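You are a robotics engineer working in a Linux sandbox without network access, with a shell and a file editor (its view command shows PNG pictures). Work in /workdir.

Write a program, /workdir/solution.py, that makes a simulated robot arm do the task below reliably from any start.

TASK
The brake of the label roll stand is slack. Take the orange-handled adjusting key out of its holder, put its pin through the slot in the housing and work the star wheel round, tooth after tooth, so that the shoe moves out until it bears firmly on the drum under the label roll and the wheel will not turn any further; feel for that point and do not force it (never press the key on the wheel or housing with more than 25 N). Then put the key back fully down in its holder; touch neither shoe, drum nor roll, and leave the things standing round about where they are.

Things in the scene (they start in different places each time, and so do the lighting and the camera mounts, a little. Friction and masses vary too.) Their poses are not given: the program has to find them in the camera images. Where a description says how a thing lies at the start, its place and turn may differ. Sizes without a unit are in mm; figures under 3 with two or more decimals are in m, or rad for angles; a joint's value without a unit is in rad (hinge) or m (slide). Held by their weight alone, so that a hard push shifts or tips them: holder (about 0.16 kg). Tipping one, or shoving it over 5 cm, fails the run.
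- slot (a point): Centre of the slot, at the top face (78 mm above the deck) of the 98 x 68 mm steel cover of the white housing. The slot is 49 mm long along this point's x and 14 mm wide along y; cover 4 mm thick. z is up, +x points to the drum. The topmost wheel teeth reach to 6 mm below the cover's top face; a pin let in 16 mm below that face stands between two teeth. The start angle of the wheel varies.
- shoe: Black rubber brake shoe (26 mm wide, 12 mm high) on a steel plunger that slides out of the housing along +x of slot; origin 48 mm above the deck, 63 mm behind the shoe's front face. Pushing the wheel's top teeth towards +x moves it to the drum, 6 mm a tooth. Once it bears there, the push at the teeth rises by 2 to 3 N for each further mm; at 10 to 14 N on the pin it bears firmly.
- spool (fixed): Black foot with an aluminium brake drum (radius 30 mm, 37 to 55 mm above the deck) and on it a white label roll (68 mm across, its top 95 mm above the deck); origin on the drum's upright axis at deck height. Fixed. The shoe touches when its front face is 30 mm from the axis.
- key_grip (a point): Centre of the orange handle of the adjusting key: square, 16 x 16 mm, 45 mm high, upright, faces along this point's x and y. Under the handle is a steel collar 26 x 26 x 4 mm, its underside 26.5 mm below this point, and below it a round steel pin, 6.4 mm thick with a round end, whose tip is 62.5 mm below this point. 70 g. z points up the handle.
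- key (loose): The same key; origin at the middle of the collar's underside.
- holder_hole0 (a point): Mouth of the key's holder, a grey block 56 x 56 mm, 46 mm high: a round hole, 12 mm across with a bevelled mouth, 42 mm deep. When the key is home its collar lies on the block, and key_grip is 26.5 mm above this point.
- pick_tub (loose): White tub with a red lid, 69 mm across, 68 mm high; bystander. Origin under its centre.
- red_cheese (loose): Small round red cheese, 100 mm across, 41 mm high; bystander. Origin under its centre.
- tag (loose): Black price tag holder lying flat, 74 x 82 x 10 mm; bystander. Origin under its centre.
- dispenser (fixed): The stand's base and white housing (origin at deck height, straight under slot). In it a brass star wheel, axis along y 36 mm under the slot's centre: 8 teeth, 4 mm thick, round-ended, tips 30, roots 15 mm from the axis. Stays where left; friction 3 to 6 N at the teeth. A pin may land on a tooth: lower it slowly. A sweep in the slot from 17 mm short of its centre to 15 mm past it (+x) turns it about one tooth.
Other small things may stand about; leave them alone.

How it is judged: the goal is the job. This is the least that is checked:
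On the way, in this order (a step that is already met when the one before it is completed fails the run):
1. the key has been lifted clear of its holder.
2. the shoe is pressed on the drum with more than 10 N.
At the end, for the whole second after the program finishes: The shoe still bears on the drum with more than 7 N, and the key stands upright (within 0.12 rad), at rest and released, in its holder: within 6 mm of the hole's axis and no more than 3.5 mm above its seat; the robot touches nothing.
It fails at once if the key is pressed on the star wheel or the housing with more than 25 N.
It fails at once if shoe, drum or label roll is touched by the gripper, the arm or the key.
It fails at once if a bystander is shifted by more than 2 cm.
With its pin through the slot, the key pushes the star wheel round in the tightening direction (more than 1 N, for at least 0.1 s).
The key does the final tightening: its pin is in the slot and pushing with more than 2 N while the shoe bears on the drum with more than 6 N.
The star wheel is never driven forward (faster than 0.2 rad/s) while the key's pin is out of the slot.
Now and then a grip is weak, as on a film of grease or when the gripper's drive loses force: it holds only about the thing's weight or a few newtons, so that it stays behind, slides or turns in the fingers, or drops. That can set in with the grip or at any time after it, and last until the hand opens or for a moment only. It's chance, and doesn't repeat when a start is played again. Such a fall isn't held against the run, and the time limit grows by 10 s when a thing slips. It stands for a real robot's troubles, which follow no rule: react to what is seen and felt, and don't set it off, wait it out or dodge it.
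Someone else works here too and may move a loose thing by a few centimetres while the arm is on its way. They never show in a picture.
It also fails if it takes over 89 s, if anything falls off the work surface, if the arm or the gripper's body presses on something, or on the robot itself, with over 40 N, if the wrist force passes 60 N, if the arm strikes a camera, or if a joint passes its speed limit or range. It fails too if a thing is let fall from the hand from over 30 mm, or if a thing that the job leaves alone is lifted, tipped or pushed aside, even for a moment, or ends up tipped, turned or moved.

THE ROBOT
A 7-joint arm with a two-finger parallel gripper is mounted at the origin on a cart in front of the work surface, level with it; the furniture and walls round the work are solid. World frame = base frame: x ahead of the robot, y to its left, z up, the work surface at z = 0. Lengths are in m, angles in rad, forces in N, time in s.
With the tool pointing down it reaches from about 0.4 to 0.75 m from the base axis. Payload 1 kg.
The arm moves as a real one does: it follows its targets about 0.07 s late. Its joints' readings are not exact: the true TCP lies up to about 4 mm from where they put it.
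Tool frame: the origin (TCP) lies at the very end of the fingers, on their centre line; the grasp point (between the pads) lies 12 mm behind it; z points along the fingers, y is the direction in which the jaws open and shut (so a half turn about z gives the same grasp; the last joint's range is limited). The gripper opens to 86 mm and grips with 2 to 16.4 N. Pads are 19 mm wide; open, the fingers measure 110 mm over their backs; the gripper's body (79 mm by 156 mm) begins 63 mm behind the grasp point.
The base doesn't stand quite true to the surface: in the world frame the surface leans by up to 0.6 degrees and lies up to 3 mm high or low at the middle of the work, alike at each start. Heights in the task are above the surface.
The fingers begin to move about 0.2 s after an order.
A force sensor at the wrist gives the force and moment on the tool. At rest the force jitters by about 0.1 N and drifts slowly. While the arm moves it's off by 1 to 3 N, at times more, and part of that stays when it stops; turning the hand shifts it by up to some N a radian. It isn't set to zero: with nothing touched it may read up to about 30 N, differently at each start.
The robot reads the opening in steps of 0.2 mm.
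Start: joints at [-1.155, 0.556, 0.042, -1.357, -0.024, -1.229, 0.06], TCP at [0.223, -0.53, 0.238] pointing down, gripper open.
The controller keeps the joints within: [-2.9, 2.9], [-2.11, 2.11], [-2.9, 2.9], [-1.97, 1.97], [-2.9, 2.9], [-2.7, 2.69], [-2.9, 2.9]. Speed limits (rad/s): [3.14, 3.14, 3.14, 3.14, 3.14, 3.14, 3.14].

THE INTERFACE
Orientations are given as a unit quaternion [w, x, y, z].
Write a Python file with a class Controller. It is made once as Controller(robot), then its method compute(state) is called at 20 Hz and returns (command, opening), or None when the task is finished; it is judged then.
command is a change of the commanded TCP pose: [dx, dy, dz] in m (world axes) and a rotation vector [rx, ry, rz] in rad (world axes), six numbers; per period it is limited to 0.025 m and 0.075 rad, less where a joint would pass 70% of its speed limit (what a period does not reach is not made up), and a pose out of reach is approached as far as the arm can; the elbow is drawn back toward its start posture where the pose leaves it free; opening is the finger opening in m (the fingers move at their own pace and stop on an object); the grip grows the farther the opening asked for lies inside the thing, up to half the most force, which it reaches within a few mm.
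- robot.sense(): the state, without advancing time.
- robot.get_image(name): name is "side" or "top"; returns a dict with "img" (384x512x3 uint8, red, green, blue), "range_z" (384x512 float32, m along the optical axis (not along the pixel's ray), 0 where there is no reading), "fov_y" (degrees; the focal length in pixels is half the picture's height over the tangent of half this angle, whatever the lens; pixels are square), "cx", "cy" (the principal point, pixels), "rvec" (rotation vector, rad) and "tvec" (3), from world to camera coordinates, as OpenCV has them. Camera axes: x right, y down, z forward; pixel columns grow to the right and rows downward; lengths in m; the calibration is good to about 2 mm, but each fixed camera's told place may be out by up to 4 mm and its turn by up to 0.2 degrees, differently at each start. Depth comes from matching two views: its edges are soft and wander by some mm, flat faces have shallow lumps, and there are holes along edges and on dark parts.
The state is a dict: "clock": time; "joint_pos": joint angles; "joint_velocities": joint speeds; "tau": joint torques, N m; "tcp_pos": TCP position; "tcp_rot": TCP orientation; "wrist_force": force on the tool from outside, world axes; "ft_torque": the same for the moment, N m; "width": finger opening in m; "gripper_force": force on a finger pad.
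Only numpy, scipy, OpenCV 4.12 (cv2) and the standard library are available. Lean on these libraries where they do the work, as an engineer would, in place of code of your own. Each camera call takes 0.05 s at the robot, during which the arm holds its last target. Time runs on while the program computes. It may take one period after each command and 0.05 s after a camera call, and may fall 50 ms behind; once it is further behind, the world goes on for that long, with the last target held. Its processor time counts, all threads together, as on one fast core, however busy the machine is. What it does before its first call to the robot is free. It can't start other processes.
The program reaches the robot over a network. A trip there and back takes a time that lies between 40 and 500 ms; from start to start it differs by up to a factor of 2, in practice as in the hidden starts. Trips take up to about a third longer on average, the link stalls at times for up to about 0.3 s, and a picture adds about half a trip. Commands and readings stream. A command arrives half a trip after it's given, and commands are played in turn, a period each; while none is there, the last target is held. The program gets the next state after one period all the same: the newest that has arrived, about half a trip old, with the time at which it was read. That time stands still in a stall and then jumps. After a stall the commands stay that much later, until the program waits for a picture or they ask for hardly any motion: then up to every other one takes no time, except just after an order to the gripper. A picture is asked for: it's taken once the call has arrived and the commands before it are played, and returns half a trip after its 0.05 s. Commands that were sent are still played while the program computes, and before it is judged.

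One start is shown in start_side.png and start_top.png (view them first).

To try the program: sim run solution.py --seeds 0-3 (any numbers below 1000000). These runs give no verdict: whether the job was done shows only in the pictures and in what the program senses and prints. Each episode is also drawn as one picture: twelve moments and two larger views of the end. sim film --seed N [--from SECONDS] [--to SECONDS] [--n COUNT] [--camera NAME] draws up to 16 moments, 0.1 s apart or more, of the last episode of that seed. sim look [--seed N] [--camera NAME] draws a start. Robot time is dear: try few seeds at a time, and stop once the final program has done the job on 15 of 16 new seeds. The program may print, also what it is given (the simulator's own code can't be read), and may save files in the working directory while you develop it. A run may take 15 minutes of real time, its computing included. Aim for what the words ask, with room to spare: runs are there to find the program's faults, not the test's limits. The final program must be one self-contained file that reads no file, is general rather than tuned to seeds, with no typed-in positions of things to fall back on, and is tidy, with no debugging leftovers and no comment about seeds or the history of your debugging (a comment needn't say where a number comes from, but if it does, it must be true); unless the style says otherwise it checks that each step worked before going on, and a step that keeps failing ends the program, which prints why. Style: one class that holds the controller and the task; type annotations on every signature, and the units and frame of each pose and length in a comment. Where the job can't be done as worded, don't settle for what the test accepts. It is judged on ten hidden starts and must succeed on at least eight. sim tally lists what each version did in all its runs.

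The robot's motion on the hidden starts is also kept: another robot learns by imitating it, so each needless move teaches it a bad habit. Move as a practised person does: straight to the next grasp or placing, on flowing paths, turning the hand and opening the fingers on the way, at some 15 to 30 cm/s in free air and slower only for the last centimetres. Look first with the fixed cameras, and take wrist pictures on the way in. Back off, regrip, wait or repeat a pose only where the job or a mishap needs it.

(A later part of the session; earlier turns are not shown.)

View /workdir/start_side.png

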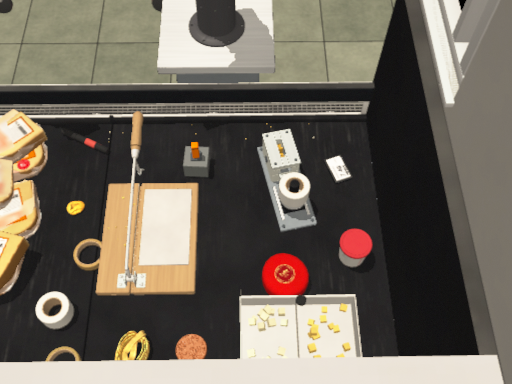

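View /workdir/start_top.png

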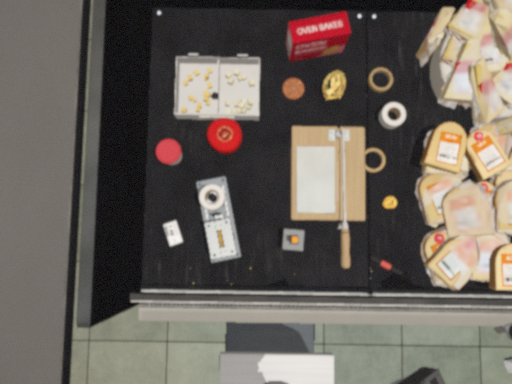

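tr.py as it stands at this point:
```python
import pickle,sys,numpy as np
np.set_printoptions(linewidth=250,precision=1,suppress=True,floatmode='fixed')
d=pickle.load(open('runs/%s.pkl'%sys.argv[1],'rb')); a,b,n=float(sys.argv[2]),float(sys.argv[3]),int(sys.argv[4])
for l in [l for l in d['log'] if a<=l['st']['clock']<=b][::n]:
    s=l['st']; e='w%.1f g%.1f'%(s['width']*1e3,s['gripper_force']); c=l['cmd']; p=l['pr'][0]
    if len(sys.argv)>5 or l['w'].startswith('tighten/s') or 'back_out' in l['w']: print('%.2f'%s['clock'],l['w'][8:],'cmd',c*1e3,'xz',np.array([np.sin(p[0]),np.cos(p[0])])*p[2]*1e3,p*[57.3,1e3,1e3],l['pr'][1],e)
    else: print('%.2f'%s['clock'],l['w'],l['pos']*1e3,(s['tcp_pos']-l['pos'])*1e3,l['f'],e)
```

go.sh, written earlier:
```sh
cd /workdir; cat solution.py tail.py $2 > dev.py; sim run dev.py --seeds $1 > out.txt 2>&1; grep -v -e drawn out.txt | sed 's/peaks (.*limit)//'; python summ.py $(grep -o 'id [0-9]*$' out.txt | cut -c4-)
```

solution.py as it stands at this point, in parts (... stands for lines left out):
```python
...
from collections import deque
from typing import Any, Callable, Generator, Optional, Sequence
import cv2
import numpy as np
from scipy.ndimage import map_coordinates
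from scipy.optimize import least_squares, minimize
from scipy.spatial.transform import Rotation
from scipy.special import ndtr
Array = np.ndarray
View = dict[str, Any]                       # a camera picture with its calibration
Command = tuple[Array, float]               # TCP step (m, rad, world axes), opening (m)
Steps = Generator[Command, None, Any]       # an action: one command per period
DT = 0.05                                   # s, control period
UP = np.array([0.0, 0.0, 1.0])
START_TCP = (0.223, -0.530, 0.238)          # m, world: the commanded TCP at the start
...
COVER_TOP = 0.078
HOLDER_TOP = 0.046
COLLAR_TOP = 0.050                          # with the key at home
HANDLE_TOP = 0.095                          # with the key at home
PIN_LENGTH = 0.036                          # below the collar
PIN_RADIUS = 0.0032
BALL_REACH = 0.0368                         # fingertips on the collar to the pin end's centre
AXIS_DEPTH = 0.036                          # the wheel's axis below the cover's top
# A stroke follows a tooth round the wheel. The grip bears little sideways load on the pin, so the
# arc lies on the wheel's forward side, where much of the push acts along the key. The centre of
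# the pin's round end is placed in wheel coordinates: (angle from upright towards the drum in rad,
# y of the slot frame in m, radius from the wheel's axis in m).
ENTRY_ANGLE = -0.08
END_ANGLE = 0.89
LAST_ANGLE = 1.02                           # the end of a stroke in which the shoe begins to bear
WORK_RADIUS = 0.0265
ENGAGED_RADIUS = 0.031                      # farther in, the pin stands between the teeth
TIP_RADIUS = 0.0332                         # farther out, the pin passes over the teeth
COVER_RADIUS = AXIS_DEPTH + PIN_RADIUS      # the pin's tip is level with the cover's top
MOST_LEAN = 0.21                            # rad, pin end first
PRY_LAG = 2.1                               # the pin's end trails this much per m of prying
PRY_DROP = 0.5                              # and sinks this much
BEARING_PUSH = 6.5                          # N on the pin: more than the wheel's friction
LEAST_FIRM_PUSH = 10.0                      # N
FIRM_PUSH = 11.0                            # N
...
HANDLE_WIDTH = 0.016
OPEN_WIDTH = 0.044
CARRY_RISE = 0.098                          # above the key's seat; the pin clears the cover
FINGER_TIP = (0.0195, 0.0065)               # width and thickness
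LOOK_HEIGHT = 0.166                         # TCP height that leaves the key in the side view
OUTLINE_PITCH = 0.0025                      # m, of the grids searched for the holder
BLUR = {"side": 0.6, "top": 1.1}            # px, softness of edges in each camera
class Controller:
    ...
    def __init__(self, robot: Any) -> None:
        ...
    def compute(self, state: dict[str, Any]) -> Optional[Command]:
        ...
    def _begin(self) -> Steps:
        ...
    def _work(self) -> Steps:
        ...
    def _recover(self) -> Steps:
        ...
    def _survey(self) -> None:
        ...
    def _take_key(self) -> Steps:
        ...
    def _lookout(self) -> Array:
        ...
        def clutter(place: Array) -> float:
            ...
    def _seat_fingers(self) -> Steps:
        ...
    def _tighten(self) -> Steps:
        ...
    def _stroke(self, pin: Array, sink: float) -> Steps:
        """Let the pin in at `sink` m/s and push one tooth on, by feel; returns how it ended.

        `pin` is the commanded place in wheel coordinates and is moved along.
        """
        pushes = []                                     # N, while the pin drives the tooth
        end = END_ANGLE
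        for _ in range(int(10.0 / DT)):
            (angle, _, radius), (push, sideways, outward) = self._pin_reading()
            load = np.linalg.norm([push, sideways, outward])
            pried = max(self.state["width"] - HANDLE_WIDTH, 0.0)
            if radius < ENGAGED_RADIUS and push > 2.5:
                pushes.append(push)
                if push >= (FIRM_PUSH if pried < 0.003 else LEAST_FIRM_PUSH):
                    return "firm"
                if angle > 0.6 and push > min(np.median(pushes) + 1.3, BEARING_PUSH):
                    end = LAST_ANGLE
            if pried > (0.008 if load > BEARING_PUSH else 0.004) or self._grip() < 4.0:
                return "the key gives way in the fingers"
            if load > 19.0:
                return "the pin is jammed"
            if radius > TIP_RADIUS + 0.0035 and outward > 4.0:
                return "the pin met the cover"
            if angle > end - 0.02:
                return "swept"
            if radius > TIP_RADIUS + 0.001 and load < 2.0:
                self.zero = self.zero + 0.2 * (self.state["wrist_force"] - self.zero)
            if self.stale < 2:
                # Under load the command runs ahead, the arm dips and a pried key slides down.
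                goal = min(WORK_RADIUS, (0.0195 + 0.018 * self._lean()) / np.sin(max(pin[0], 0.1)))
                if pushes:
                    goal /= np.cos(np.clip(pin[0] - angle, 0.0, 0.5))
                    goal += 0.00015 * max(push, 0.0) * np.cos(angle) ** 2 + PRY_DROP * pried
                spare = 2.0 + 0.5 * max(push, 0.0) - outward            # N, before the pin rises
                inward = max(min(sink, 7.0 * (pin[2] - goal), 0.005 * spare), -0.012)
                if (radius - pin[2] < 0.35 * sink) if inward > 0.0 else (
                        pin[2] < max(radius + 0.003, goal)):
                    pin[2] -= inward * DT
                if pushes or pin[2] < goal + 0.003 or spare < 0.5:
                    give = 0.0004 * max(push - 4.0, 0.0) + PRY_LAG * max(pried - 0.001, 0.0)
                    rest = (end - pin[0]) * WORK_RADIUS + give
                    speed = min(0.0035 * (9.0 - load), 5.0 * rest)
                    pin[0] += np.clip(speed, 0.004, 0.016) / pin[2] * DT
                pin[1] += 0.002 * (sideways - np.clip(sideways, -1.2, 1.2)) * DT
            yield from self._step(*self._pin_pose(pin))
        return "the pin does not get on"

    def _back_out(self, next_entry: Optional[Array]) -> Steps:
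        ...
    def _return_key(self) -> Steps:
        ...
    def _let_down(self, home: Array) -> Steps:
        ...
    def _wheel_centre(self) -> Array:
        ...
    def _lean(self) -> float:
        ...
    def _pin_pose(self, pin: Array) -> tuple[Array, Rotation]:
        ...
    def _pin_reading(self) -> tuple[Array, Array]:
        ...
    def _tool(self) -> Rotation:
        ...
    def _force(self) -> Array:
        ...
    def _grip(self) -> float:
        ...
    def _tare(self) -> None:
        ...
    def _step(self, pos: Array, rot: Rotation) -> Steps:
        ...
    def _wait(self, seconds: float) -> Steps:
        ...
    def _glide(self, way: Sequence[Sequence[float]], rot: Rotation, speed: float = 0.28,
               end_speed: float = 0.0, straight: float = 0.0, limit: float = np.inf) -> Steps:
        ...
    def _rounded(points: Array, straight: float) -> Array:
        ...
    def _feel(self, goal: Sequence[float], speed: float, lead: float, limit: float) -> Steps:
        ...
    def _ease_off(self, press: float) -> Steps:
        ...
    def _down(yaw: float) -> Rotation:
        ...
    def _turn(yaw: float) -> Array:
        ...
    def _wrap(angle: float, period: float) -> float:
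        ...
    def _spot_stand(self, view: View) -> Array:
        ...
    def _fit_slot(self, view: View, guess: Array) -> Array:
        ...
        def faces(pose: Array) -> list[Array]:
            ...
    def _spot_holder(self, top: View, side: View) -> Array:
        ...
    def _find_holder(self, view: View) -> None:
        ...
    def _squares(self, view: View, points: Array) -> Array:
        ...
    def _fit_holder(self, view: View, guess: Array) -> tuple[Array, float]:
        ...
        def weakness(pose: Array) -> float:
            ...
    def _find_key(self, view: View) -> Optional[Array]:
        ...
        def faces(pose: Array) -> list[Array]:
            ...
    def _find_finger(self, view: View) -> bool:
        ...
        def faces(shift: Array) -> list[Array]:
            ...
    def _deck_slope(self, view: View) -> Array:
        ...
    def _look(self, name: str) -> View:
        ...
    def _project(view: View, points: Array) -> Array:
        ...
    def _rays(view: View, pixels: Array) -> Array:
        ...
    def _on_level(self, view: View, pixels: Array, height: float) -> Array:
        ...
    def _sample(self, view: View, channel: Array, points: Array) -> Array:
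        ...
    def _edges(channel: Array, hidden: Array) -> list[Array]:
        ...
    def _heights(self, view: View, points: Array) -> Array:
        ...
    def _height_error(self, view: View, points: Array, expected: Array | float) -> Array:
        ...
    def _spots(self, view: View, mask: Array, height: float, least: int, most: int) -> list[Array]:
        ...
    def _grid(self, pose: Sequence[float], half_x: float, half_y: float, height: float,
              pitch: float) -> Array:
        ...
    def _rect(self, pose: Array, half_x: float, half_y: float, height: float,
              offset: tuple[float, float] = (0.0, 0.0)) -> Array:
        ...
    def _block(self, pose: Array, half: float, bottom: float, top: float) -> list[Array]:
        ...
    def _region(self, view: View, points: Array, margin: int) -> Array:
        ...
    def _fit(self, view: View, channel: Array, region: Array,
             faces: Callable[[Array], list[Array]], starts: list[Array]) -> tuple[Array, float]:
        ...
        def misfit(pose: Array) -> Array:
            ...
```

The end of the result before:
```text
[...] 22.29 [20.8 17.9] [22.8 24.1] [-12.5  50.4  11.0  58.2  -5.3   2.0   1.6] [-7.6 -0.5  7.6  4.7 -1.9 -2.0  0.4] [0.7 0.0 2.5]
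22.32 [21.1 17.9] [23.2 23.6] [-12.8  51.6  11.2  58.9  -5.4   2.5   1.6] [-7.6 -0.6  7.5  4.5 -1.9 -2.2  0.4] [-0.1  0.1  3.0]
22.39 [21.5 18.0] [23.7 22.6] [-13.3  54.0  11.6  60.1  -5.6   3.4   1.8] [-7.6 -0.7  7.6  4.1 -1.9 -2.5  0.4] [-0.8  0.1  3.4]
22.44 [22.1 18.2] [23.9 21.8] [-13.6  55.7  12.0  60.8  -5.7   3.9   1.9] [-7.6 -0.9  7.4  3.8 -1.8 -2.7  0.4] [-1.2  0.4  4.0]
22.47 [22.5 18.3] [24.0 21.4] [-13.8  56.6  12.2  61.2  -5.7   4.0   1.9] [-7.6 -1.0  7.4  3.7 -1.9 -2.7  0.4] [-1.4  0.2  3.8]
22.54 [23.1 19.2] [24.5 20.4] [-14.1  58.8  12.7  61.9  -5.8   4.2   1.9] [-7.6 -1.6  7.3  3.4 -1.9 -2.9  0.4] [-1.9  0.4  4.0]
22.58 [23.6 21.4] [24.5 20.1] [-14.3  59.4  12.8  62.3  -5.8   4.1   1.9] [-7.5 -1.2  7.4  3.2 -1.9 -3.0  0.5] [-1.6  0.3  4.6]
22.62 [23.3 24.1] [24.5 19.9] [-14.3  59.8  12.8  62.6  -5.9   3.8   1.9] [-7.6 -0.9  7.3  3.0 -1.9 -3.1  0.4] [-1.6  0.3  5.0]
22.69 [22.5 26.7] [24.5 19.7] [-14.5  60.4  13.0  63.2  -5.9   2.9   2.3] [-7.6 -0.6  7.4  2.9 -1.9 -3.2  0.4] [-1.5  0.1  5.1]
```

```bash
cd /workdir && python tr.py 44230 23.4 26 1; python tr.py 44230 4.5 7.5 2;  python tr.py 44230 11 14.8 3
```

```text
23.42 return_key/let_down/feel [ 384.9 -195.8   81.0] [0.4 0.1 4.7] [-0.0  1.3 -0.2] w16.0 g8.1
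23.46 return_key/let_down/feel [ 384.9 -195.8   80.3] [0.4 0.1 4.8] [ 0.5  1.4 -0.1] w16.0 g8.1
23.51 return_key/let_down/feel [ 384.9 -195.8   79.6] [0.4 0.1 4.8] [-0.3  1.2 -0.3] w16.0 g8.1
23.56 return_key/let_down/feel [ 384.9 -195.8   78.9] [0.3 0.1 4.8] [ 0.1  1.1 -0.3] w16.0 g8.1
23.62 return_key/let_down/feel [ 384.9 -195.8   76.9] [0.3 0.1 5.8] [-0.2  1.1  0.1] w16.0 g8.1
23.68 return_key/let_down/feel [ 384.9 -195.8   74.9] [0.3 0.1 7.1] [-0.0  1.2  0.1] w16.0 g8.1
23.73 return_key/let_down/feel [ 384.9 -195.8   72.9] [0.3 0.1 8.4] [ 0.2  1.2 -0.0] w16.0 g8.1
23.75 return_key/let_down/feel [ 384.9 -195.8   70.9] [ 0.3  0.1 10.1] [ 0.2  1.2 -0.1] w16.0 g8.1
23.82 return_key/let_down/feel [ 384.9 -195.8   68.9] [ 0.3  0.1 11.2] [-0.2  1.1 -0.1] w16.0 g8.1
23.88 return_key/let_down/feel [ 384.9 -195.8   66.9] [ 0.5  0.1 12.3] [-0.4  0.8  0.4] w16.0 g8.1
23.92 return_key/let_down/feel [ 384.9 -195.8   64.9] [ 0.7 -0.0 13.5] [-0.1  0.7  0.3] w16.0 g8.1
23.98 return_key/let_down/feel [ 384.9 -195.8   62.9] [ 0.8 -0.0 13.1] [ 0.4  0.6 -0.0] w16.0 g8.1
24.02 return_key/let_down/feel [ 384.9 -195.8   60.9] [ 0.4  0.2 13.1] [0.1 1.0 0.2] w16.0 g8.1
24.07 return_key/let_down/feel [ 384.9 -195.8   59.9] [ 0.1  0.3 12.0] [ 0.3  1.2 -0.5] w16.0 g8.1
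24.12 return_key/let_down/feel [ 384.9 -195.8   59.9] [0.3 0.2 9.6] [0.4 1.1 0.1] w16.0 g8.1
24.17 return_key/let_down/feel [ 384.9 -195.8   59.9] [0.3 0.1 8.0] [-0.1  1.0 -0.2] w16.0 g8.1
24.23 return_key/let_down/feel [ 384.9 -195.8   59.2] [0.2 0.1 6.4] [ 0.1  1.0 -0.1] w16.0 g8.1
24.28 return_key/let_down/feel [ 384.9 -195.8   58.4] [0.2 0.2 5.2] [-0.5  0.5 -0.1] w16.0 g8.1
24.30 return_key/let_down/feel [ 384.9 -195.8   57.6] [0.3 0.1 5.4] [-0.4  0.8  0.2] w16.0 g8.1
24.35 return_key/let_down/feel [ 384.9 -195.8   56.8] [0.4 0.1 4.3] [-0.1  0.7 -0.4] w16.0 g8.1
24.43 return_key/let_down/feel [ 384.9 -195.8   56.0] [-0.3  0.4  3.7] [-0.2  1.0 -0.3] w16.0 g8.1
24.46 return_key/let_down/feel [ 384.9 -195.8   55.2] [-0.2  0.4  4.7] [-0.4  1.3  0.2] w16.0 g8.1
24.49 return_key/let_down/feel [ 384.9 -195.8   54.4] [0.2 0.1 5.7] [-0.0  1.1  0.6] w16.0 g8.1
24.56 return_key/let_down/feel [ 384.9 -195.8   53.6] [ 0.7 -0.1  6.2] [0.2 0.8 0.0] w16.0 g8.1
24.62 return_key/let_down/feel [ 384.9 -195.8   52.8] [ 0.6 -0.1  5.8] [-0.3  0.6 -0.1] w16.0 g8.1
24.66 return_key/let_down/feel [ 384.9 -195.8   52.0] [0.5 0.1 5.9] [-0.9  0.5 -0.0] w16.0 g8.1
24.73 return_key/let_down/feel [ 384.9 -195.8   51.2] [0.3 0.2 5.5] [-0.8  0.7 -0.0] w16.0 g8.1
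24.77 return_key/let_down/feel [ 384.9 -195.8   50.7] [0.4 0.2 5.2] [-0.3  0.7  0.3] w16.0 g8.1
24.82 return_key/wait [ 384.9 -195.8   50.7] [0.4 0.1 4.4] [-0.2  0.5 -0.2] w16.0 g8.1
24.87 return_key/wait [ 384.9 -195.8   50.7] [0.3 0.1 3.7] [-0.2  0.3  0.3] w16.0 g8.2
24.93 return_key/wait [ 384.9 -195.8   50.7] [ 0.5 -0.1  3.6] [-0.5  1.7  6.6] w16.0 g8.2
24.98 return_key/wait [ 384.9 -195.8   50.7] [ 0.5 -0.1  3.6] [-1.5  2.7 12.9] w16.0 g8.2
25.02 return_key/wait [ 384.9 -195.8   50.7] [ 0.5 -0.1  3.6] [-1.7  3.3 16.4] w16.0 g8.2
25.07 return_key/wait [ 384.9 -195.8   50.7] [ 0.7 -0.4  3.3] [-1.7  3.1 15.9] w16.0 g8.2
25.12 return_key/wait [ 384.9 -195.8   50.7] [ 1.0 -0.8  3.1] [-1.4  2.6 16.0] w16.0 g8.2
25.17 return_key/wait [ 384.9 -195.8   50.7] [ 1.0 -0.9  3.1] [-1.5  2.3 14.8] w16.0 g8.2
25.23 return_key/glide [ 384.9 -195.8   51.8] [ 1.0 -0.9  2.0] [-1.5  2.5 15.3] w16.0 g8.2
25.28 return_key/glide [ 384.9 -195.8   53.1] [ 1.4 -0.9 -0.9] [-0.7 -0.1  1.0] w19.9 g0.0
25.32 return_key/glide [ 384.9 -195.8   56.1] [ 0.5  0.3 -5.0] [-0.8  0.8  0.0] w25.9 g0.0
25.38 return_key/glide [ 384.9 -195.8   60.2] [ 0.3  0.5 -9.0] [-0.8  0.8  0.4] w34.2 g0.0
25.43 return_key/glide [ 384.9 -195.8   65.5] [  0.6  -0.1 -14.3] [0.4 0.2 0.5] w41.0 g0.0
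25.48 return_key/glide [ 384.9 -195.8   72.0] [  0.1   0.2 -20.9] [-0.4  0.5  0.2] w42.9 g0.0
25.52 return_key/glide [ 384.9 -195.8   79.2] [  0.3   0.3 -28.1] [-0.5  0.5  0.9] w43.6 g0.0
25.57 return_key/glide [ 384.9 -195.8   86.5] [  0.3   0.5 -35.3] [0.7 0.4 1.0] w43.8 g0.0
25.63 return_key/glide [ 384.9 -195.8   93.8] [ -2.2   2.4 -42.3] [ 0.2  0.7 -0.1] w44.0 g0.0
25.68 return_key/glide [ 384.9 -195.8  101.1] [ -3.9   3.5 -47.7] [-0.4  1.6 -0.8] w44.0 g0.0
25.69 return_key/glide [ 384.9 -195.8  108.4] [ -4.2   3.7 -53.5] [-0.5  1.7 -0.4] w44.0 g0.0
25.77 return_key/glide [ 384.9 -195.8  115.6] [ -3.5   2.5 -51.0] [0.2 1.7 0.0] w44.0 g0.0
25.82 return_key/glide [ 384.9 -195.8  122.9] [ -2.2   1.3 -48.9] [-0.2  1.0  1.1] w44.0 g0.0
25.88 return_key/glide [ 384.9 -195.8  130.2] [ -1.9   1.3 -48.4] [-0.1  1.1  0.9] w44.0 g0.0
25.93 return_key/glide [ 384.9 -195.8  137.5] [ -1.8   1.6 -47.0] [0.4 1.0 0.5] w44.0 g0.0
25.95 return_key/glide [ 384.9 -195.8  144.8] [ -1.8   1.7 -51.9] [0.0 1.9 0.5] w44.0 g0.0
26.00 return_key/glide [ 384.9 -195.8  151.2] [ -1.8   1.6 -51.0] [-0.7  0.2  0.3] w44.0 g0.0
4.50 take_key/seat_fingers/glide [ 392.6 -205.9  111.4] [ 26.4 -34.1  34.9] [-0.6 -0.4  0.1] w44.0 g0.0
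4.60 take_key/seat_fingers/glide [ 388.7 -200.7   98.1] [ 22.9 -29.1  41.1] [-1.0  0.5  0.5] w44.0 g0.0
4.68 take_key/seat_fingers/glide [ 386.6 -197.8   84.6] [ 19.2 -24.1  47.7] [-0.2 -0.0 -0.1] w44.0 g0.0
4.79 take_key/seat_fingers/glide [ 385.9 -196.9   74.9] [ 13.2 -15.6  47.6] [-0.5  0.8  0.1] w44.0 g0.0
4.90 take_key/seat_fingers/glide [ 385.8 -196.8   70.0] [ 9.4 -9.0 42.6] [-0.6  0.4  0.3] w44.0 g0.0
5.00 take_key/seat_fingers/feel [ 385.8 -196.8   70.0] [ 5.5 -3.8 29.1] [-0.5 -1.3  0.2] w44.0 g0.0
5.10 take_key/seat_fingers/feel [ 385.8 -196.8   70.0] [ 3.6 -0.8 15.5] [-1.2  0.3  0.2] w44.0 g0.0
5.18 take_key/seat_fingers/feel [ 385.8 -196.8   67.5] [ 2.7 -0.1  9.4] [-0.4  0.3 -0.1] w44.0 g0.0
5.30 take_key/seat_fingers/feel [ 385.8 -196.8   65.0] [1.4 0.0 5.8] [-0.4  0.0 -0.5] w44.0 g0.0
5.39 take_key/seat_fingers/feel [ 385.8 -196.8   62.5] [ 1.4 -0.3  8.6] [-0.6  0.3  0.6] w44.0 g0.0
5.50 take_key/seat_fingers/feel [ 385.8 -196.8   60.0] [ 1.2 -0.1 10.6] [-0.4  0.2  0.1] w36.6 g0.0
5.58 take_key/seat_fingers/feel [ 385.8 -196.8   58.0] [ 1.4 -0.5 11.1] [-0.1 -0.4  0.5] w23.0 g0.0
5.70 take_key/seat_fingers/feel [ 385.8 -196.8   58.0] [ 0.4 -0.1  7.4] [-0.4 -0.8 -0.1] w17.3 g0.1
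5.80 take_key/seat_fingers/feel [ 385.8 -196.8   58.0] [ 0.4 -0.1  4.7] [-0.1 -0.7  0.1] w16.9 g0.1
5.87 take_key/seat_fingers/feel [ 385.8 -196.8   57.1] [0.4 0.0 3.9] [ 0.2 -0.7  0.3] w16.7 g0.1
5.99 take_key/seat_fingers/feel [ 385.8 -196.8   56.2] [0.2 0.3 2.0] [ 0.2 -0.2 -0.2] w16.7 g0.0
6.10 take_key/seat_fingers/feel [ 385.8 -196.8   55.3] [0.4 0.1 3.0] [-0.4 -0.2  0.4] w16.7 g0.0
6.19 take_key/seat_fingers/feel [ 385.8 -196.8   54.4] [0.5 0.0 3.4] [-0.3  0.1  0.4] w16.7 g0.0
6.30 take_key/seat_fingers/feel [ 385.8 -196.8   53.5] [0.5 0.1 3.2] [-0.3 -0.2  0.2] w16.7 g0.1
6.41 take_key/seat_fingers/feel [ 385.8 -196.8   52.6] [0.5 0.0 3.1] [-0.3 -0.2  0.4] w16.7 g0.1
6.49 take_key/seat_fingers/feel [ 385.8 -196.8   51.7] [0.4 0.1 3.2] [-0.5 -0.1 -0.2] w16.7 g0.0
6.58 take_key/seat_fingers/feel [ 385.8 -196.8   50.8] [0.2 0.3 3.2] [-0.3  0.1  0.1] w16.7 g0.0
6.70 take_key/seat_fingers/feel [ 385.8 -196.8   49.9] [0.2 0.2 3.2] [-0.3  0.2 -0.3] w16.7 g0.0
6.80 take_key/seat_fingers/feel [ 385.8 -196.8   49.0] [0.4 0.1 3.3] [-0.2 -0.0 -0.5] w16.7 g0.0
6.90 take_key/seat_fingers/feel [ 385.8 -196.8   48.1] [0.5 0.1 3.3] [ 0.1 -0.1 -0.1] w16.7 g0.0
7.00 take_key/seat_fingers/feel [ 385.8 -196.8   47.2] [0.5 0.1 3.3] [ 0.1  0.3 -0.1] w16.7 g0.0
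7.09 take_key/seat_fingers/wait [ 385.8 -196.8   49.1] [0.5 0.0 1.0] [-0.3  0.9  4.5] w16.7 g2.2
7.20 take_key/seat_fingers/wait [ 385.8 -196.8   49.1] [0.5 0.0 0.8] [-1.2  2.0 10.8] w16.7 g5.3
7.30 take_key/seat_fingers/wait [ 385.8 -196.8   49.1] [0.5 0.0 0.8] [-1.6  2.7 14.9] w16.7 g7.4
7.40 take_key/seat_fingers/glide [ 386.0 -196.9   49.5] [0.3 0.1 0.4] [-1.3  2.6 13.4] w16.7 g6.8
11.06 stroke cmd [-3.2  0.0 39.7] xz [-3.0 42.7] [-4.0 -0.2 42.8] [ 0.1 -0.3  0.2] w16.0 g8.2
11.20 stroke cmd [-3.1  0.0 38.9] xz [-2.8 41.5] [-3.9  0.4 41.6] [-0.0  0.0 -0.1] w16.0 g8.2
11.34 stroke cmd [-3.0  0.0 37.7] xz [-2.8 40.3] [-4.0  0.4 40.4] [-0.2 -0.1  0.2] w16.0 g8.2
11.51 stroke cmd [-2.9  0.0 36.5] xz [-2.6 39.5] [-3.7  0.5 39.6] [-0.3 -0.2  0.0] w16.0 g8.2
11.65 stroke cmd [-2.8  0.0 35.3] xz [-2.7 38.2] [-4.0  0.7 38.3] [-0.1 -0.1  0.1] w16.0 g8.2
11.80 stroke cmd [-2.7 -0.0 34.1] xz [-2.6 37.0] [-4.0  0.8 37.1] [0.0 0.1 0.2] w16.0 g8.2
11.95 stroke cmd [-1.9  0.0 33.4] xz [-2.8 36.0] [-4.4  0.8 36.1] [0.5 0.2 2.0] w16.0 g8.2
12.10 stroke cmd [-0.3  0.0 33.4] xz [-4.2 34.4] [-6.9  0.9 34.6] [2.0 0.4 2.1] w16.0 g8.2
12.25 stroke cmd [-0.3  0.0 32.3] xz [-4.6 32.9] [-8.0  0.9 33.2] [2.4 0.3 1.4] w16.0 g8.2
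12.39 stroke cmd [-0.3  0.0 31.1] xz [-4.8 32.0] [-8.4 -0.1 32.4] [2.8 0.1 1.0] w16.0 g8.2
12.56 stroke cmd [-0.3  0.0 29.9] xz [-3.9 31.7] [-7.1 -0.4 31.9] [3.7 0.1 1.0] w16.0 g8.2
12.70 stroke cmd [ 1.3 -0.0 28.7] xz [-1.8 31.1] [-3.3 -0.2 31.2] [ 3.6 -0.4  0.0] w16.0 g8.2
12.82 stroke cmd [ 3.7 -0.0 27.5] xz [-0.8 30.4] [-1.6  0.1 30.5] [3.4 0.1 0.6] w16.0 g8.2
12.99 stroke cmd [ 6.0  0.0 26.9] xz [ 0.2 29.2] [ 0.4  0.0 29.2] [4.2 0.0 0.6] w16.0 g8.2
13.11 stroke cmd [ 8.3  0.0 26.3] xz [ 2.6 28.3] [ 5.3  0.1 28.4] [4.4 0.4 1.5] w16.0 g8.2
13.30 stroke cmd [10.3 -0.0 25.5] xz [ 6.2 27.3] [12.7  0.0 28.0] [4.6 0.3 0.2] w16.0 g8.2
13.43 stroke cmd [12.5 -0.0 24.5] xz [ 7.5 27.0] [15.6  0.0 28.0] [ 4.1  0.4 -0.5] w16.0 g8.2
13.60 stroke cmd [14.5 -0.0 23.3] xz [10.3 26.4] [21.3  0.0 28.3] [ 4.9  0.3 -0.9] w16.0 g8.2
13.73 stroke cmd [16.4 -0.0 21.9] xz [12.3 25.6] [25.7 -0.0 28.4] [ 4.2  0.1 -0.6] w16.0 g8.2
13.88 stroke cmd [18.2 -0.0 20.4] xz [14.6 24.6] [30.7 -0.0 28.6] [ 3.7  0.3 -0.5] w16.0 g8.2
14.04 stroke cmd [19.8 -0.0 18.8] xz [16.8 23.4] [35.6 -0.1 28.8] [4.2 0.6 0.0] w16.0 g8.2
14.21 stroke cmd [20.6  0.0 17.8] xz [18.5 21.8] [40.4 -0.1 28.6] [ 4.4  0.4 -0.1] w16.0 g8.2
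14.32 stroke cmd [20.9  0.0 17.2] xz [19.5 20.6] [43.5 -0.0 28.4] [ 4.1  0.3 -0.1] w16.0 g8.2
14.48 stroke cmd [21.2 -0.0 16.6] xz [21.2 18.9] [48.3 -0.0 28.4] [ 4.3  0.0 -0.1] w16.0 g8.2
14.66 back_out cmd [21.6 -0.0 17.0] xz [21.8 18.1] [50.2 -0.0 28.3] [ 4.1 -0.0  0.2] w16.0 g8.2
14.80 back_out cmd [21.0 -0.0 24.1] xz [22.0 17.6] [51.4 -0.0 28.2] [4.3 0.1 0.5] w16.0 g8.2
```

```bash
cd /workdir && python - <<'E'
s=open('solution.py').read()
old=s[s.index("                # Under load the command runs ahead"):s.index("                spare = 2.0")]
new='''                # Under load the command runs ahead, the arm dips and a pried key slides down.
                loaded = np.clip((push - BEARING_PUSH + 1.0) / 2.0, 0.0, 1.0) if pushes else 0.0
                goal = min(WORK_RADIUS, (0.0195 + 0.018 * self._lean()) / np.sin(max(pin[0], 0.1)))
                goal /= np.cos(loaded * np.clip(pin[0] - angle, 0.0, 0.5))
                goal += loaded * (0.001 + 0.00015 * push * np.cos(angle) ** 2) + PRY_DROP * pried
'''
s=s.replace(old,new).replace("WORK_RADIUS = 0.0265","WORK_RADIUS = 0.0258")
open('solution.py','w').write(s)
E
bash go.sh 6,8,11,100,101,102
```

```text
seed 6: ran (36.53 s, 1.17 s of it while the program computed)
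  : {'wrist_N': 14.38, 'joint_speed': 0.35}
  printed:
    The brake is firm and the key is back in its holder.
    id 28143
seed 8: ran (32.27 s, 1.12 s of it while the program computed)
  : {'wrist_N': 13.6, 'joint_speed': 0.34}
  printed:
    The brake is firm and the key is back in its holder.
    id 1753
seed 11: ran (27.59 s, 1.39 s of it while the program computed)
  : {'wrist_N': 17.89, 'joint_speed': 0.26}
  printed:
    The brake is firm and the key is back in its holder.
    id 44230
seed 100: ran (31.12 s, 1.13 s of it while the program computed)
  : {'wrist_N': 12.46, 'joint_speed': 0.28}
  printed:
    The brake is firm and the key is back in its holder.
    id 68418
seed 101: ran (26.87 s, 1.09 s of it while the program computed)
  : {'wrist_N': 15.79, 'joint_speed': 0.33}
  printed:
    The brake is firm and the key is back in its holder.
    id 61587
seed 102: ran (32.22 s, 1.18 s of it while the program computed)
  : {'wrist_N': 20.54, 'joint_speed': 0.24}
  printed:
    The brake is firm and the key is back in its holder.
    id 58220
6 run
== 28143 slot [578.1 135.6  19.7] slope [0.3 2.4] seat 50.9 hb [3.6 3.2] key [(466.0, 3.1, -17.3), (466.2, 3.0, -19.1), (465.5, 3.2, -13.8)] j4 -1.90
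   take_key 0.5 (6.5s) F 14.3 
   st 9.8 (4.7s) first [17.5 -0.2 25.3] [3.0 0.3 0.9] amax 53 r 24.5-26.7 push med 3.6 max 4.2 back -1.1 |F| 4.2 fy 0.8 w 16.2 g 9.0
   st 15.4 (3.5s) first [ 7.3 -0.5 25.5] [2.3 0.1 0.4] amax 53 r 24.5-27.3 push med 3.8 max 4.3 back -0.4 |F| 4.4 fy 0.9 w 16.2 g 9.0
   st 19.8 (3.2s) first [ 6.6 -0.6 25.3] [ 2.1 -0.0  1.4] amax 52 r 24.4-27.0 push med 3.8 max 4.1 back -0.7 |F| 4.3 fy 0.9 w 16.2 g 9.0
   st 23.9 (3.5s) first [ 6.1 -0.9 25.2] [2.3 0.1 0.8] amax 15 r 22.1-24.3 push med 8.5 max 10.1 back 6.8 |F| 10.9 fy -0.7 w 20.6 g 8.0
   return_key 27.9 (6.1s) F 2.3 last held dz 0.8 w 16.0 F [ 0.4 -0.1  0.5]
== 1753 slot [523.3 224.5  20.9] slope [-3.1  2.5] seat 51.1 hb [-0.2 -1.1] key [(441.5, -10.2, -12.8), (441.6, -10.1, -12.7), (441.0, -10.3, -9.6)] j4 -1.95
   take_key 0.4 (6.2s) F 10.9 
   st 9.8 (4.6s) first [-4.5 -0.0 29.0] [1.9 0.1 1.4] amax 53 r 25.7-27.4 push med 3.8 max 4.3 back -0.9 |F| 4.4 fy 1.1 w 16.2 g 9.0
   st 15.3 (3.4s) first [ 8.5 -0.4 25.1] [3.4 0.7 1.6] amax 52 r 24.3-27.1 push med 3.7 max 5.0 back -1.2 |F| 5.0 fy 1.0 w 16.2 g 9.0
   st 19.5 (3.7s) first [ 7.9 -0.3 25.5] [2.1 0.2 0.3] amax 54 r 24.4-27.0 push med 4.3 max 13.3 back -0.1 |F| 13.4 fy 0.9 w 16.2 g 8.9
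   return_key 23.7 (6.3s) F 2.6 last held dz 0.8 w 16.0 F [-0.2  0.2 -0.1]
== 44230 slot [441.3 106.6  16.9] slope [-5.7  4.8] seat 49.9 hb [ 2.7 -0.5] key [(388.5, -197.6, 12.2), (389.1, -197.0, 16.8)] j4 -1.95
   take_key 0.6 (6.1s) F 17.9 
   st 10.1 (4.4s) first [-5.3  0.4 31.4] [0.9 0.2 2.0] amax 52 r 25.6-29.8 push med 4.0 max 4.5 back -1.1 |F| 4.7 fy -0.8 w 16.0 g 9.2
   st 15.4 (2.7s) first [10.5 -0.3 25.4] [ 2.5 -0.0  0.0] amax 32 r 24.4-25.2 push med 4.5 max 12.8 back 6.5 |F| 13.3 fy -0.8 w 17.5 g 8.0
   return_key 18.5 (6.5s) F 1.7 last held dz 0.8 w 16.0 F [-0.1  0.6 -0.7]
== 68418 slot [450.7 145.2  16.5] slope [-2.3  3.6] seat 49.8 hb [ 3.5 -0.9] key [(455.5, -157.0, 21.6), (455.5, -157.1, 22.0), (453.6, -156.7, 20.7)] j4 -1.95
   take_key 0.4 (6.0s) F 12.3 
   st 9.7 (4.4s) first [ 8.6 -0.6 25.3] [ 2.3 -0.2  0.3] amax 52 r 24.0-26.6 push med 4.7 max 5.4 back -0.5 |F| 5.6 fy -1.0 w 16.9 g 7.8
   st 15.0 (2.9s) first [13.2 -0.7 25.2] [ 2.2 -0.1  0.7] amax 52 r 24.0-27.7 push med 4.5 max 5.1 back -1.1 |F| 5.1 fy 0.6 w 16.2 g 8.1
   st 18.7 (3.4s) first [13.4 -0.3 25.5] [2.2 0.2 0.5] amax 54 r 24.0-27.7 push med 4.8 max 12.1 back -0.8 |F| 12.1 fy -0.8 w 16.4 g 8.1
   return_key 22.6 (6.4s) F 2.6 last held dz 0.8 w 16.0 F [-0.3  0.8  0.7]
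== 61587 slot [458.2 178.7   5.8] slope [-1.4  3.5] seat 50.1 hb [5.1 1.1] key [(433.2, -138.9, -1.6), (433.2, -138.8, -0.8), (432.0, -139.2, 2.5)] j4 -1.95
   take_key 0.5 (6.2s) F 13.2 
   st 10.0 (4.5s) first [-7.4 -1.7 25.6] [ 3.3 -0.2 -0.1] amax 52 r 24.4-27.4 push med 3.7 max 4.7 back -1.2 |F| 4.7 fy 1.1 w 16.0 g 9.0
   st 15.4 (2.5s) first [10.8 -0.4 25.6] [1.9 0.5 0.8] amax 39 r 24.2-26.1 push med 4.4 max 15.7 back 3.9 |F| 16.1 fy -0.7 w 16.2 g 8.9
   return_key 18.3 (6.4s) F 2.6 last held dz 0.8 w 16.0 F [-0.1  0.2  0.0]
== 58220 slot [454.0 132.9  27.0] slope [-3.3  3.1] seat 50.3 hb [3.9 1.3] key [(467.4, -66.0, 17.3), (466.8, -65.5, 15.4), (466.2, -65.4, 6.5)] j4 -1.95
   take_key 0.5 (6.6s) F 20.0 
   st 10.1 (5.3s) first [ 1.2 -0.4 33.1] [0.1 0.6 2.7] amax 52 r 24.4-32.5 push med 1.3 max 4.6 back -1.5 |F| 4.8 fy -0.7 w 16.2 g 8.3
   st 16.3 (3.0s) first [ 9.8 -0.3 25.8] [2.1 0.5 0.5] amax 52 r 24.4-27.2 push med 4.3 max 4.9 back -0.8 |F| 4.9 fy 0.7 w 16.0 g 8.3
   st 20.2 (3.0s) first [ 9.6 -0.2 25.1] [2.6 0.4 1.1] amax 49 r 24.5-27.2 push med 4.3 max 13.1 back 4.0 |F| 13.2 fy 1.2 w 16.0 g 8.7
   return_key 23.7 (6.2s) F 2.1 last held dz 0.8 w 16.0 F [0.7 0.1 0.3]
```

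```bash
cd /workdir && python tr.py 28143 24.9 28.1 2; python tr.py 61587 17 18.3 1
```

```text
24.93 stroke cmd [-2.4  0.0 30.3] xz [-2.2 34.6] [-3.6  0.2 34.6] [-0.4 -0.4  0.3] w16.2 g9.0
25.02 stroke cmd [-2.3  0.0 29.3] xz [-2.3 33.3] [-4.0  0.3 33.4] [0.1 0.1 0.1] w16.2 g9.0
25.13 stroke cmd [-0.7 -0.0 28.4] xz [-2.6 31.9] [-4.6  0.1 32.0] [-0.4  0.4  0.1] w16.2 g9.0
25.24 stroke cmd [ 0.9  0.0 27.4] xz [-2.6 30.9] [-4.8 -0.4 31.0] [0.1 0.3 0.2] w16.2 g9.0
25.34 stroke cmd [ 2.5 -0.0 26.5] xz [-2.4 30.0] [-4.6 -0.1 30.1] [-0.2  0.3  0.2] w16.2 g9.0
25.43 stroke cmd [ 4.0 -0.0 25.9] xz [-2.8 28.5] [-5.6 -0.4 28.6] [-0.6  0.5  0.3] w16.2 g9.0
25.54 stroke cmd [ 5.6  0.0 25.4] xz [-3.6 25.7] [-7.9 -0.0 26.0] [ 0.1  0.1 -0.8] w16.2 g9.0
25.64 stroke cmd [ 7.1  0.0 25.0] xz [-0.1 25.9] [-0.2 -0.6 25.9] [-0.0  0.2 -0.7] w16.2 g9.0
25.74 stroke cmd [ 8.6  0.0 24.4] xz [ 2.6 25.9] [ 5.8 -0.6 26.0] [-0.2  0.5 -0.1] w16.2 g9.1
25.82 stroke cmd [10.1 -0.0 23.9] xz [ 2.7 25.4] [ 6.0 -0.8 25.5] [1.5 0.1 0.7] w16.2 g9.3
25.94 stroke cmd [11.5 -0.0 23.2] xz [ 2.7 24.5] [ 6.4 -1.3 24.6] [ 4.7 -0.0  1.7] w16.2 g9.7
26.01 stroke cmd [12.4 -0.0 23.2] xz [ 3.4 24.0] [ 8.0 -1.3 24.3] [ 6.2 -0.4  2.1] w16.2 g9.9
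26.14 stroke cmd [13.4 -0.0 23.5] xz [ 4.0 23.0] [ 9.8 -1.0 23.4] [ 8.2 -0.5  3.0] w16.2 g9.5
26.23 stroke cmd [14.3 -0.0 24.4] xz [ 3.9 22.3] [10.0 -0.8 22.6] [ 8.4 -0.1  3.5] w16.4 g9.5
26.34 stroke cmd [15.2  0.0 25.1] xz [ 3.9 21.9] [10.2 -0.7 22.2] [9.0 0.1 3.6] w16.6 g9.6
26.44 stroke cmd [15.8  0.0 25.4] xz [ 3.9 21.7] [10.2 -0.6 22.1] [ 9.0 -0.0  3.5] w16.9 g9.2
26.53 stroke cmd [16.4 -0.0 25.6] xz [ 3.7 21.9] [ 9.7 -0.5 22.2] [ 8.5 -0.2  2.4] w17.3 g8.4
26.64 stroke cmd [17.0 -0.0 25.6] xz [ 4.0 22.2] [10.2 -0.4 22.6] [ 7.5 -0.2  0.6] w17.5 g8.6
26.74 stroke cmd [17.4 -0.0 25.2] xz [ 3.9 22.6] [ 9.7 -0.3 22.9] [ 7.3 -0.6  0.3] w17.8 g8.9
26.84 stroke cmd [18.1  0.0 25.5] xz [ 3.7 22.6] [ 9.4 -0.3 23.0] [ 8.2 -0.4  0.6] w18.0 g9.1
26.94 stroke cmd [18.7  0.0 25.5] xz [ 4.0 22.9] [10.0 -0.2 23.3] [ 8.3 -0.6  0.8] w18.2 g8.9
27.04 stroke cmd [19.3  0.0 25.7] xz [ 3.9 22.9] [ 9.6 -0.3 23.3] [ 9.2 -0.5  2.3] w18.4 g9.4
27.11 stroke cmd [19.9  0.0 25.8] xz [ 3.6 23.1] [ 9.0 -0.3 23.4] [ 9.6 -0.4  3.3] w18.8 g9.6
27.23 stroke cmd [20.5  0.0 25.9] xz [ 3.6 23.3] [ 8.8 -0.2 23.6] [ 9.7 -0.6  3.5] w19.1 g9.4
27.34 stroke cmd [20.9 -0.0 25.9] xz [ 3.7 23.5] [ 8.9 -0.2 23.8] [10.0 -0.7  4.1] w19.3 g9.4
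27.44 back_out cmd [18.3 -0.0 25.8] xz [ 3.7 23.7] [ 8.9 -0.2 24.0] [ 9.7 -0.6  3.7] w19.7 g9.3
27.53 back_out cmd [13.1 -0.1 26.3] xz [ 3.4 23.9] [ 8.2 -0.1 24.1] [ 9.8 -0.4  3.8] w20.1 g9.2
27.63 back_out cmd [ 8.4 -0.2 28.3] xz [ 3.2 23.9] [ 7.6  0.0 24.1] [ 9.5 -0.5  4.2] w20.4 g9.3
27.73 back_out cmd [ 5.1 -0.2 32.2] xz [ 3.1 23.9] [ 7.4  0.1 24.1] [ 9.8 -0.2  3.7] w20.6 g8.9
27.84 back_out cmd [ 3.7 -0.2 37.2] xz [ 3.1 23.3] [ 7.6  0.0 23.5] [9.0 0.0 4.7] w20.4 g8.6
27.93 return_key/glide [570.8 130.9 121.4] [  7.0   3.5 -19.2] [-2.5 -1.8 -0.5] w19.7 g7.4
28.04 return_key/glide [570.8 130.9 129.6] [  4.6   4.2 -23.5] [-1.3 -0.6 -0.6] w18.0 g7.4
17.01 stroke cmd [ 8.7  0.0 24.3] xz [ 3.8 25.6] [ 8.4 -0.5 25.8] [ 0.0  0.5 -0.1] w16.0 g9.0
17.07 stroke cmd [ 9.4 -0.0 24.0] xz [ 4.8 25.5] [10.7 -0.3 25.9] [1.0 0.1 0.5] w16.0 g9.1
17.10 stroke cmd [10.1  0.0 23.7] xz [ 4.8 25.1] [10.8 -0.4 25.6] [1.9 0.5 0.8] w16.0 g9.2
17.17 stroke cmd [10.9 -0.0 23.4] xz [ 4.8 24.5] [11.1 -0.4 24.9] [3.0 0.2 0.7] w16.0 g9.4
17.22 stroke cmd [11.6  0.0 23.1] xz [ 4.8 24.0] [11.3 -0.5 24.5] [3.9 0.3 1.1] w16.0 g9.5
17.27 stroke cmd [12.3 -0.0 22.7] xz [ 5.3 23.6] [12.6 -0.5 24.2] [ 4.4 -0.0  0.9] w16.0 g9.5
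17.31 stroke cmd [13.0  0.0 22.3] xz [ 5.9 23.4] [14.1 -0.5 24.2] [4.4 0.1 0.7] w16.0 g9.5
17.37 stroke cmd [13.7  0.0 21.9] xz [ 7.1 23.2] [17.0 -0.5 24.2] [ 3.9 -0.0 -0.2] w16.0 g9.5
17.42 stroke cmd [14.3 -0.0 21.5] xz [ 8.0 22.9] [19.3 -0.5 24.3] [ 4.5 -0.2 -0.4] w16.0 g9.5
17.47 stroke cmd [15.0  0.0 21.0] xz [ 9.0 22.7] [21.6 -0.4 24.4] [ 4.5 -0.0 -0.5] w16.0 g9.5
17.52 stroke cmd [15.6  0.0 20.5] xz [10.0 22.5] [24.0 -0.3 24.6] [ 4.1 -0.0 -0.6] w16.0 g9.5
17.57 stroke cmd [16.2 -0.0 20.1] xz [11.2 22.3] [26.6 -0.2 25.0] [ 4.3  0.1 -0.7] w16.0 g9.5
17.62 stroke cmd [16.9 -0.0 19.5] xz [12.5 22.1] [29.5 -0.0 25.4] [ 4.2  0.2 -0.6] w16.0 g9.5
17.68 stroke cmd [17.5  0.0 19.0] xz [13.7 22.0] [32.0  0.0 25.9] [ 4.4 -0.0  0.1] w16.0 g9.7
17.69 stroke cmd [17.9  0.0 18.6] xz [14.0 21.9] [32.6  0.0 26.0] [5.4 0.1 0.4] w16.0 g9.7
17.73 stroke cmd [18.5  0.0 18.7] xz [14.4 21.7] [33.6 -0.0 26.1] [7.0 0.1 0.8] w16.0 g9.9
17.81 stroke cmd [19.1 -0.0 19.0] xz [15.1 21.3] [35.5 -0.0 26.1] [9.1 0.1 2.2] w16.0 g10.3
17.87 back_out cmd [18.3 -0.0 19.9] xz [15.2 20.9] [36.1 -0.1 25.9] [11.1 -0.0  2.8] w16.2 g10.5
17.93 back_out cmd [17.4 -0.1 21.9] xz [15.7 20.6] [37.4 -0.2 25.9] [13.6  0.2  3.4] w16.2 g10.9
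17.97 back_out cmd [16.7 -0.1 24.4] xz [16.0 20.3] [38.3 -0.2 25.9] [14.8  0.1  3.7] w16.2 g11.2
18.01 back_out cmd [16.2 -0.1 26.9] xz [16.2 20.1] [38.9 -0.2 25.8] [15.2 -0.1  3.9] w16.2 g11.4
18.05 back_out cmd [15.9 -0.1 29.5] xz [16.4 20.0] [39.2 -0.3 25.9] [15.7 -0.3  3.3] w16.2 g11.4
18.09 back_out cmd [15.6 -0.1 32.1] xz [16.5 20.1] [39.5 -0.3 26.0] [15.4 -0.1  2.9] w16.2 g11.3
18.17 back_out cmd [15.5 -0.1 34.7] xz [16.4 20.1] [39.2 -0.2 25.9] [13.5 -0.4  2.6] w16.2 g10.7
18.23 back_out cmd [15.3 -0.1 37.2] xz [16.0 20.3] [38.3 -0.0 25.8] [ 6.5 -0.7 -0.2] w16.2 g9.4
18.27 back_out cmd [15.2 -0.1 39.2] xz [15.7 21.1] [36.8  0.5 26.3] [ 3.9 -0.5 -1.5] w16.0 g8.9
```

```bash
cd /workdir && cat > drop1.py <<'E'

_B2 = Controller
class Controller(_B2):
    t0=None
    def hook(s,r):
        w=s.where()
        if r is not None and s.t0 is None and s.tight and 'back_out' in w: s.t0=s.state['clock']
        if r is not None and s.t0 is not None and s.state['clock']<s.t0+1.6: return r[0],0.0166
        return r
    def _recover(s):
        s.opening=OPEN_WIDTH
        yield from s._glide([[*s.pos[:2],0.2],[0.36,-0.3,0.25]],s.rot)
        yield from s._wait(0.5)
        s._look('top'); s._look('side')
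E
bash go.sh 101,11,8 drop1.py 2>&1 | head -30; cat pw.py
```

```text
seed 101: ran (23.4 s, 0.64 s of it while the program computed)
  : {'wrist_N': 15.01, 'joint_speed': 0.34}
  printed:
    The key has slipped from the fingers.
    id 61587
seed 11: ran (24.16 s, 1.01 s of it while the program computed)
  : {'wrist_N': 15.12, 'joint_speed': 0.27}
  printed:
    The key has slipped from the fingers.
    id 44230
seed 8: ran (29.02 s, 0.77 s of it while the program computed)
  : {'wrist_N': 13.44, 'joint_speed': 0.34}
  printed:
    The key has slipped from the fingers.
    id 1753
3 run
== 61587 slot [458.2 178.7   5.8] slope [-1.4  3.5] seat 50.1 hb [5.1 1.1] key [(433.2, -138.9, -1.6), (433.2, -138.8, -1.0)] j4 -1.95
   take_key 0.5 (6.2s) F 14.8 
   st 9.7 (4.4s) first [-4.6 -0.2 31.8] [1.2 0.3 2.1] amax 52 r 25.5-27.3 push med 3.7 max 4.3 back -1.4 |F| 4.3 fy -0.9 w 16.2 g 9.0
   st 15.0 (2.6s) first [10.9 -0.4 24.9] [ 2.7 -0.1  0.7] amax 39 r 24.1-26.0 push med 4.5 max 14.9 back 4.0 |F| 15.1 fy -1.1 w 16.2 g 3.8
   return_key 18.0 (1.6s) F 2.2 last held dz 98.0 w 14.5 F [ 0.2 -0.3  0.9]
   glide 19.6 (1.3s) F 2.4 
   wait 20.9 (0.5s) F 0.7 
== 44230 slot [441.3 106.6  16.9] slope [-5.7  4.8] seat 49.9 hb [ 3.4 -0.3] key [(388.5, -197.6, 12.2), (388.5, -197.6, 12.8)] j4 -1.96
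   take_key 0.6 (6.0s) F 14.9 
   st 10.0 (4.5s) first [-8.5  0.0 25.9] [3.3 0.3 0.3] amax 53 r 24.8-26.8 push med 4.2 max 4.9 back -0.8 |F| 4.9 fy -1.1 w 16.2 g 8.7
   st 15.4 (2.7s) first [11.2 -0.2 25.8] [ 2.0 -0.0 -0.0] amax 33 r 24.3-25.0 push med 4.1 max 12.8 back 6.0 |F| 13.1 fy -0.9 w 17.7 g 8.2
   return_key 18.5 (1.8s) F 2.2 last held dz 98.0 w 12.7 F [ 0.4 -0.2  1.5]
   glide 20.3 (1.2s) F 1.7 
   wait 21.4 (0.5s) F 1.1 
import pickle,sys,numpy as np,cv2
from solution import Controller as C
rows=[]
for a in sys.argv[1:]:
    id,ks=a.split(':'); d=pickle.load(open('runs/%s.pkl'%id,'rb'))
    for k in ks.split(','):
        n,v,st,w,pos=d['pics'][int(k)]
        c=C._project(v,np.array([.45,0.02,.08])).astype(int); b=cv2.resize(v['img'][max(c[1]-70,0):,c[0]-110:c[0]+110][:140],None,fx=2.6,fy=2.6,interpolation=cv2.INTER_CUBIC)
        cv2.putText(b,id+' '+k+' '+w,(2,12),0,.45,(0,255,255)); rows.append(b)
while len(rows)%3: rows.append(rows[0]*0)
cv2.imwrite('v0.png',np.vstack([np.hstack(rows[i:i+3]) for i in range(0,len(rows),3)])[...,::-1])
```

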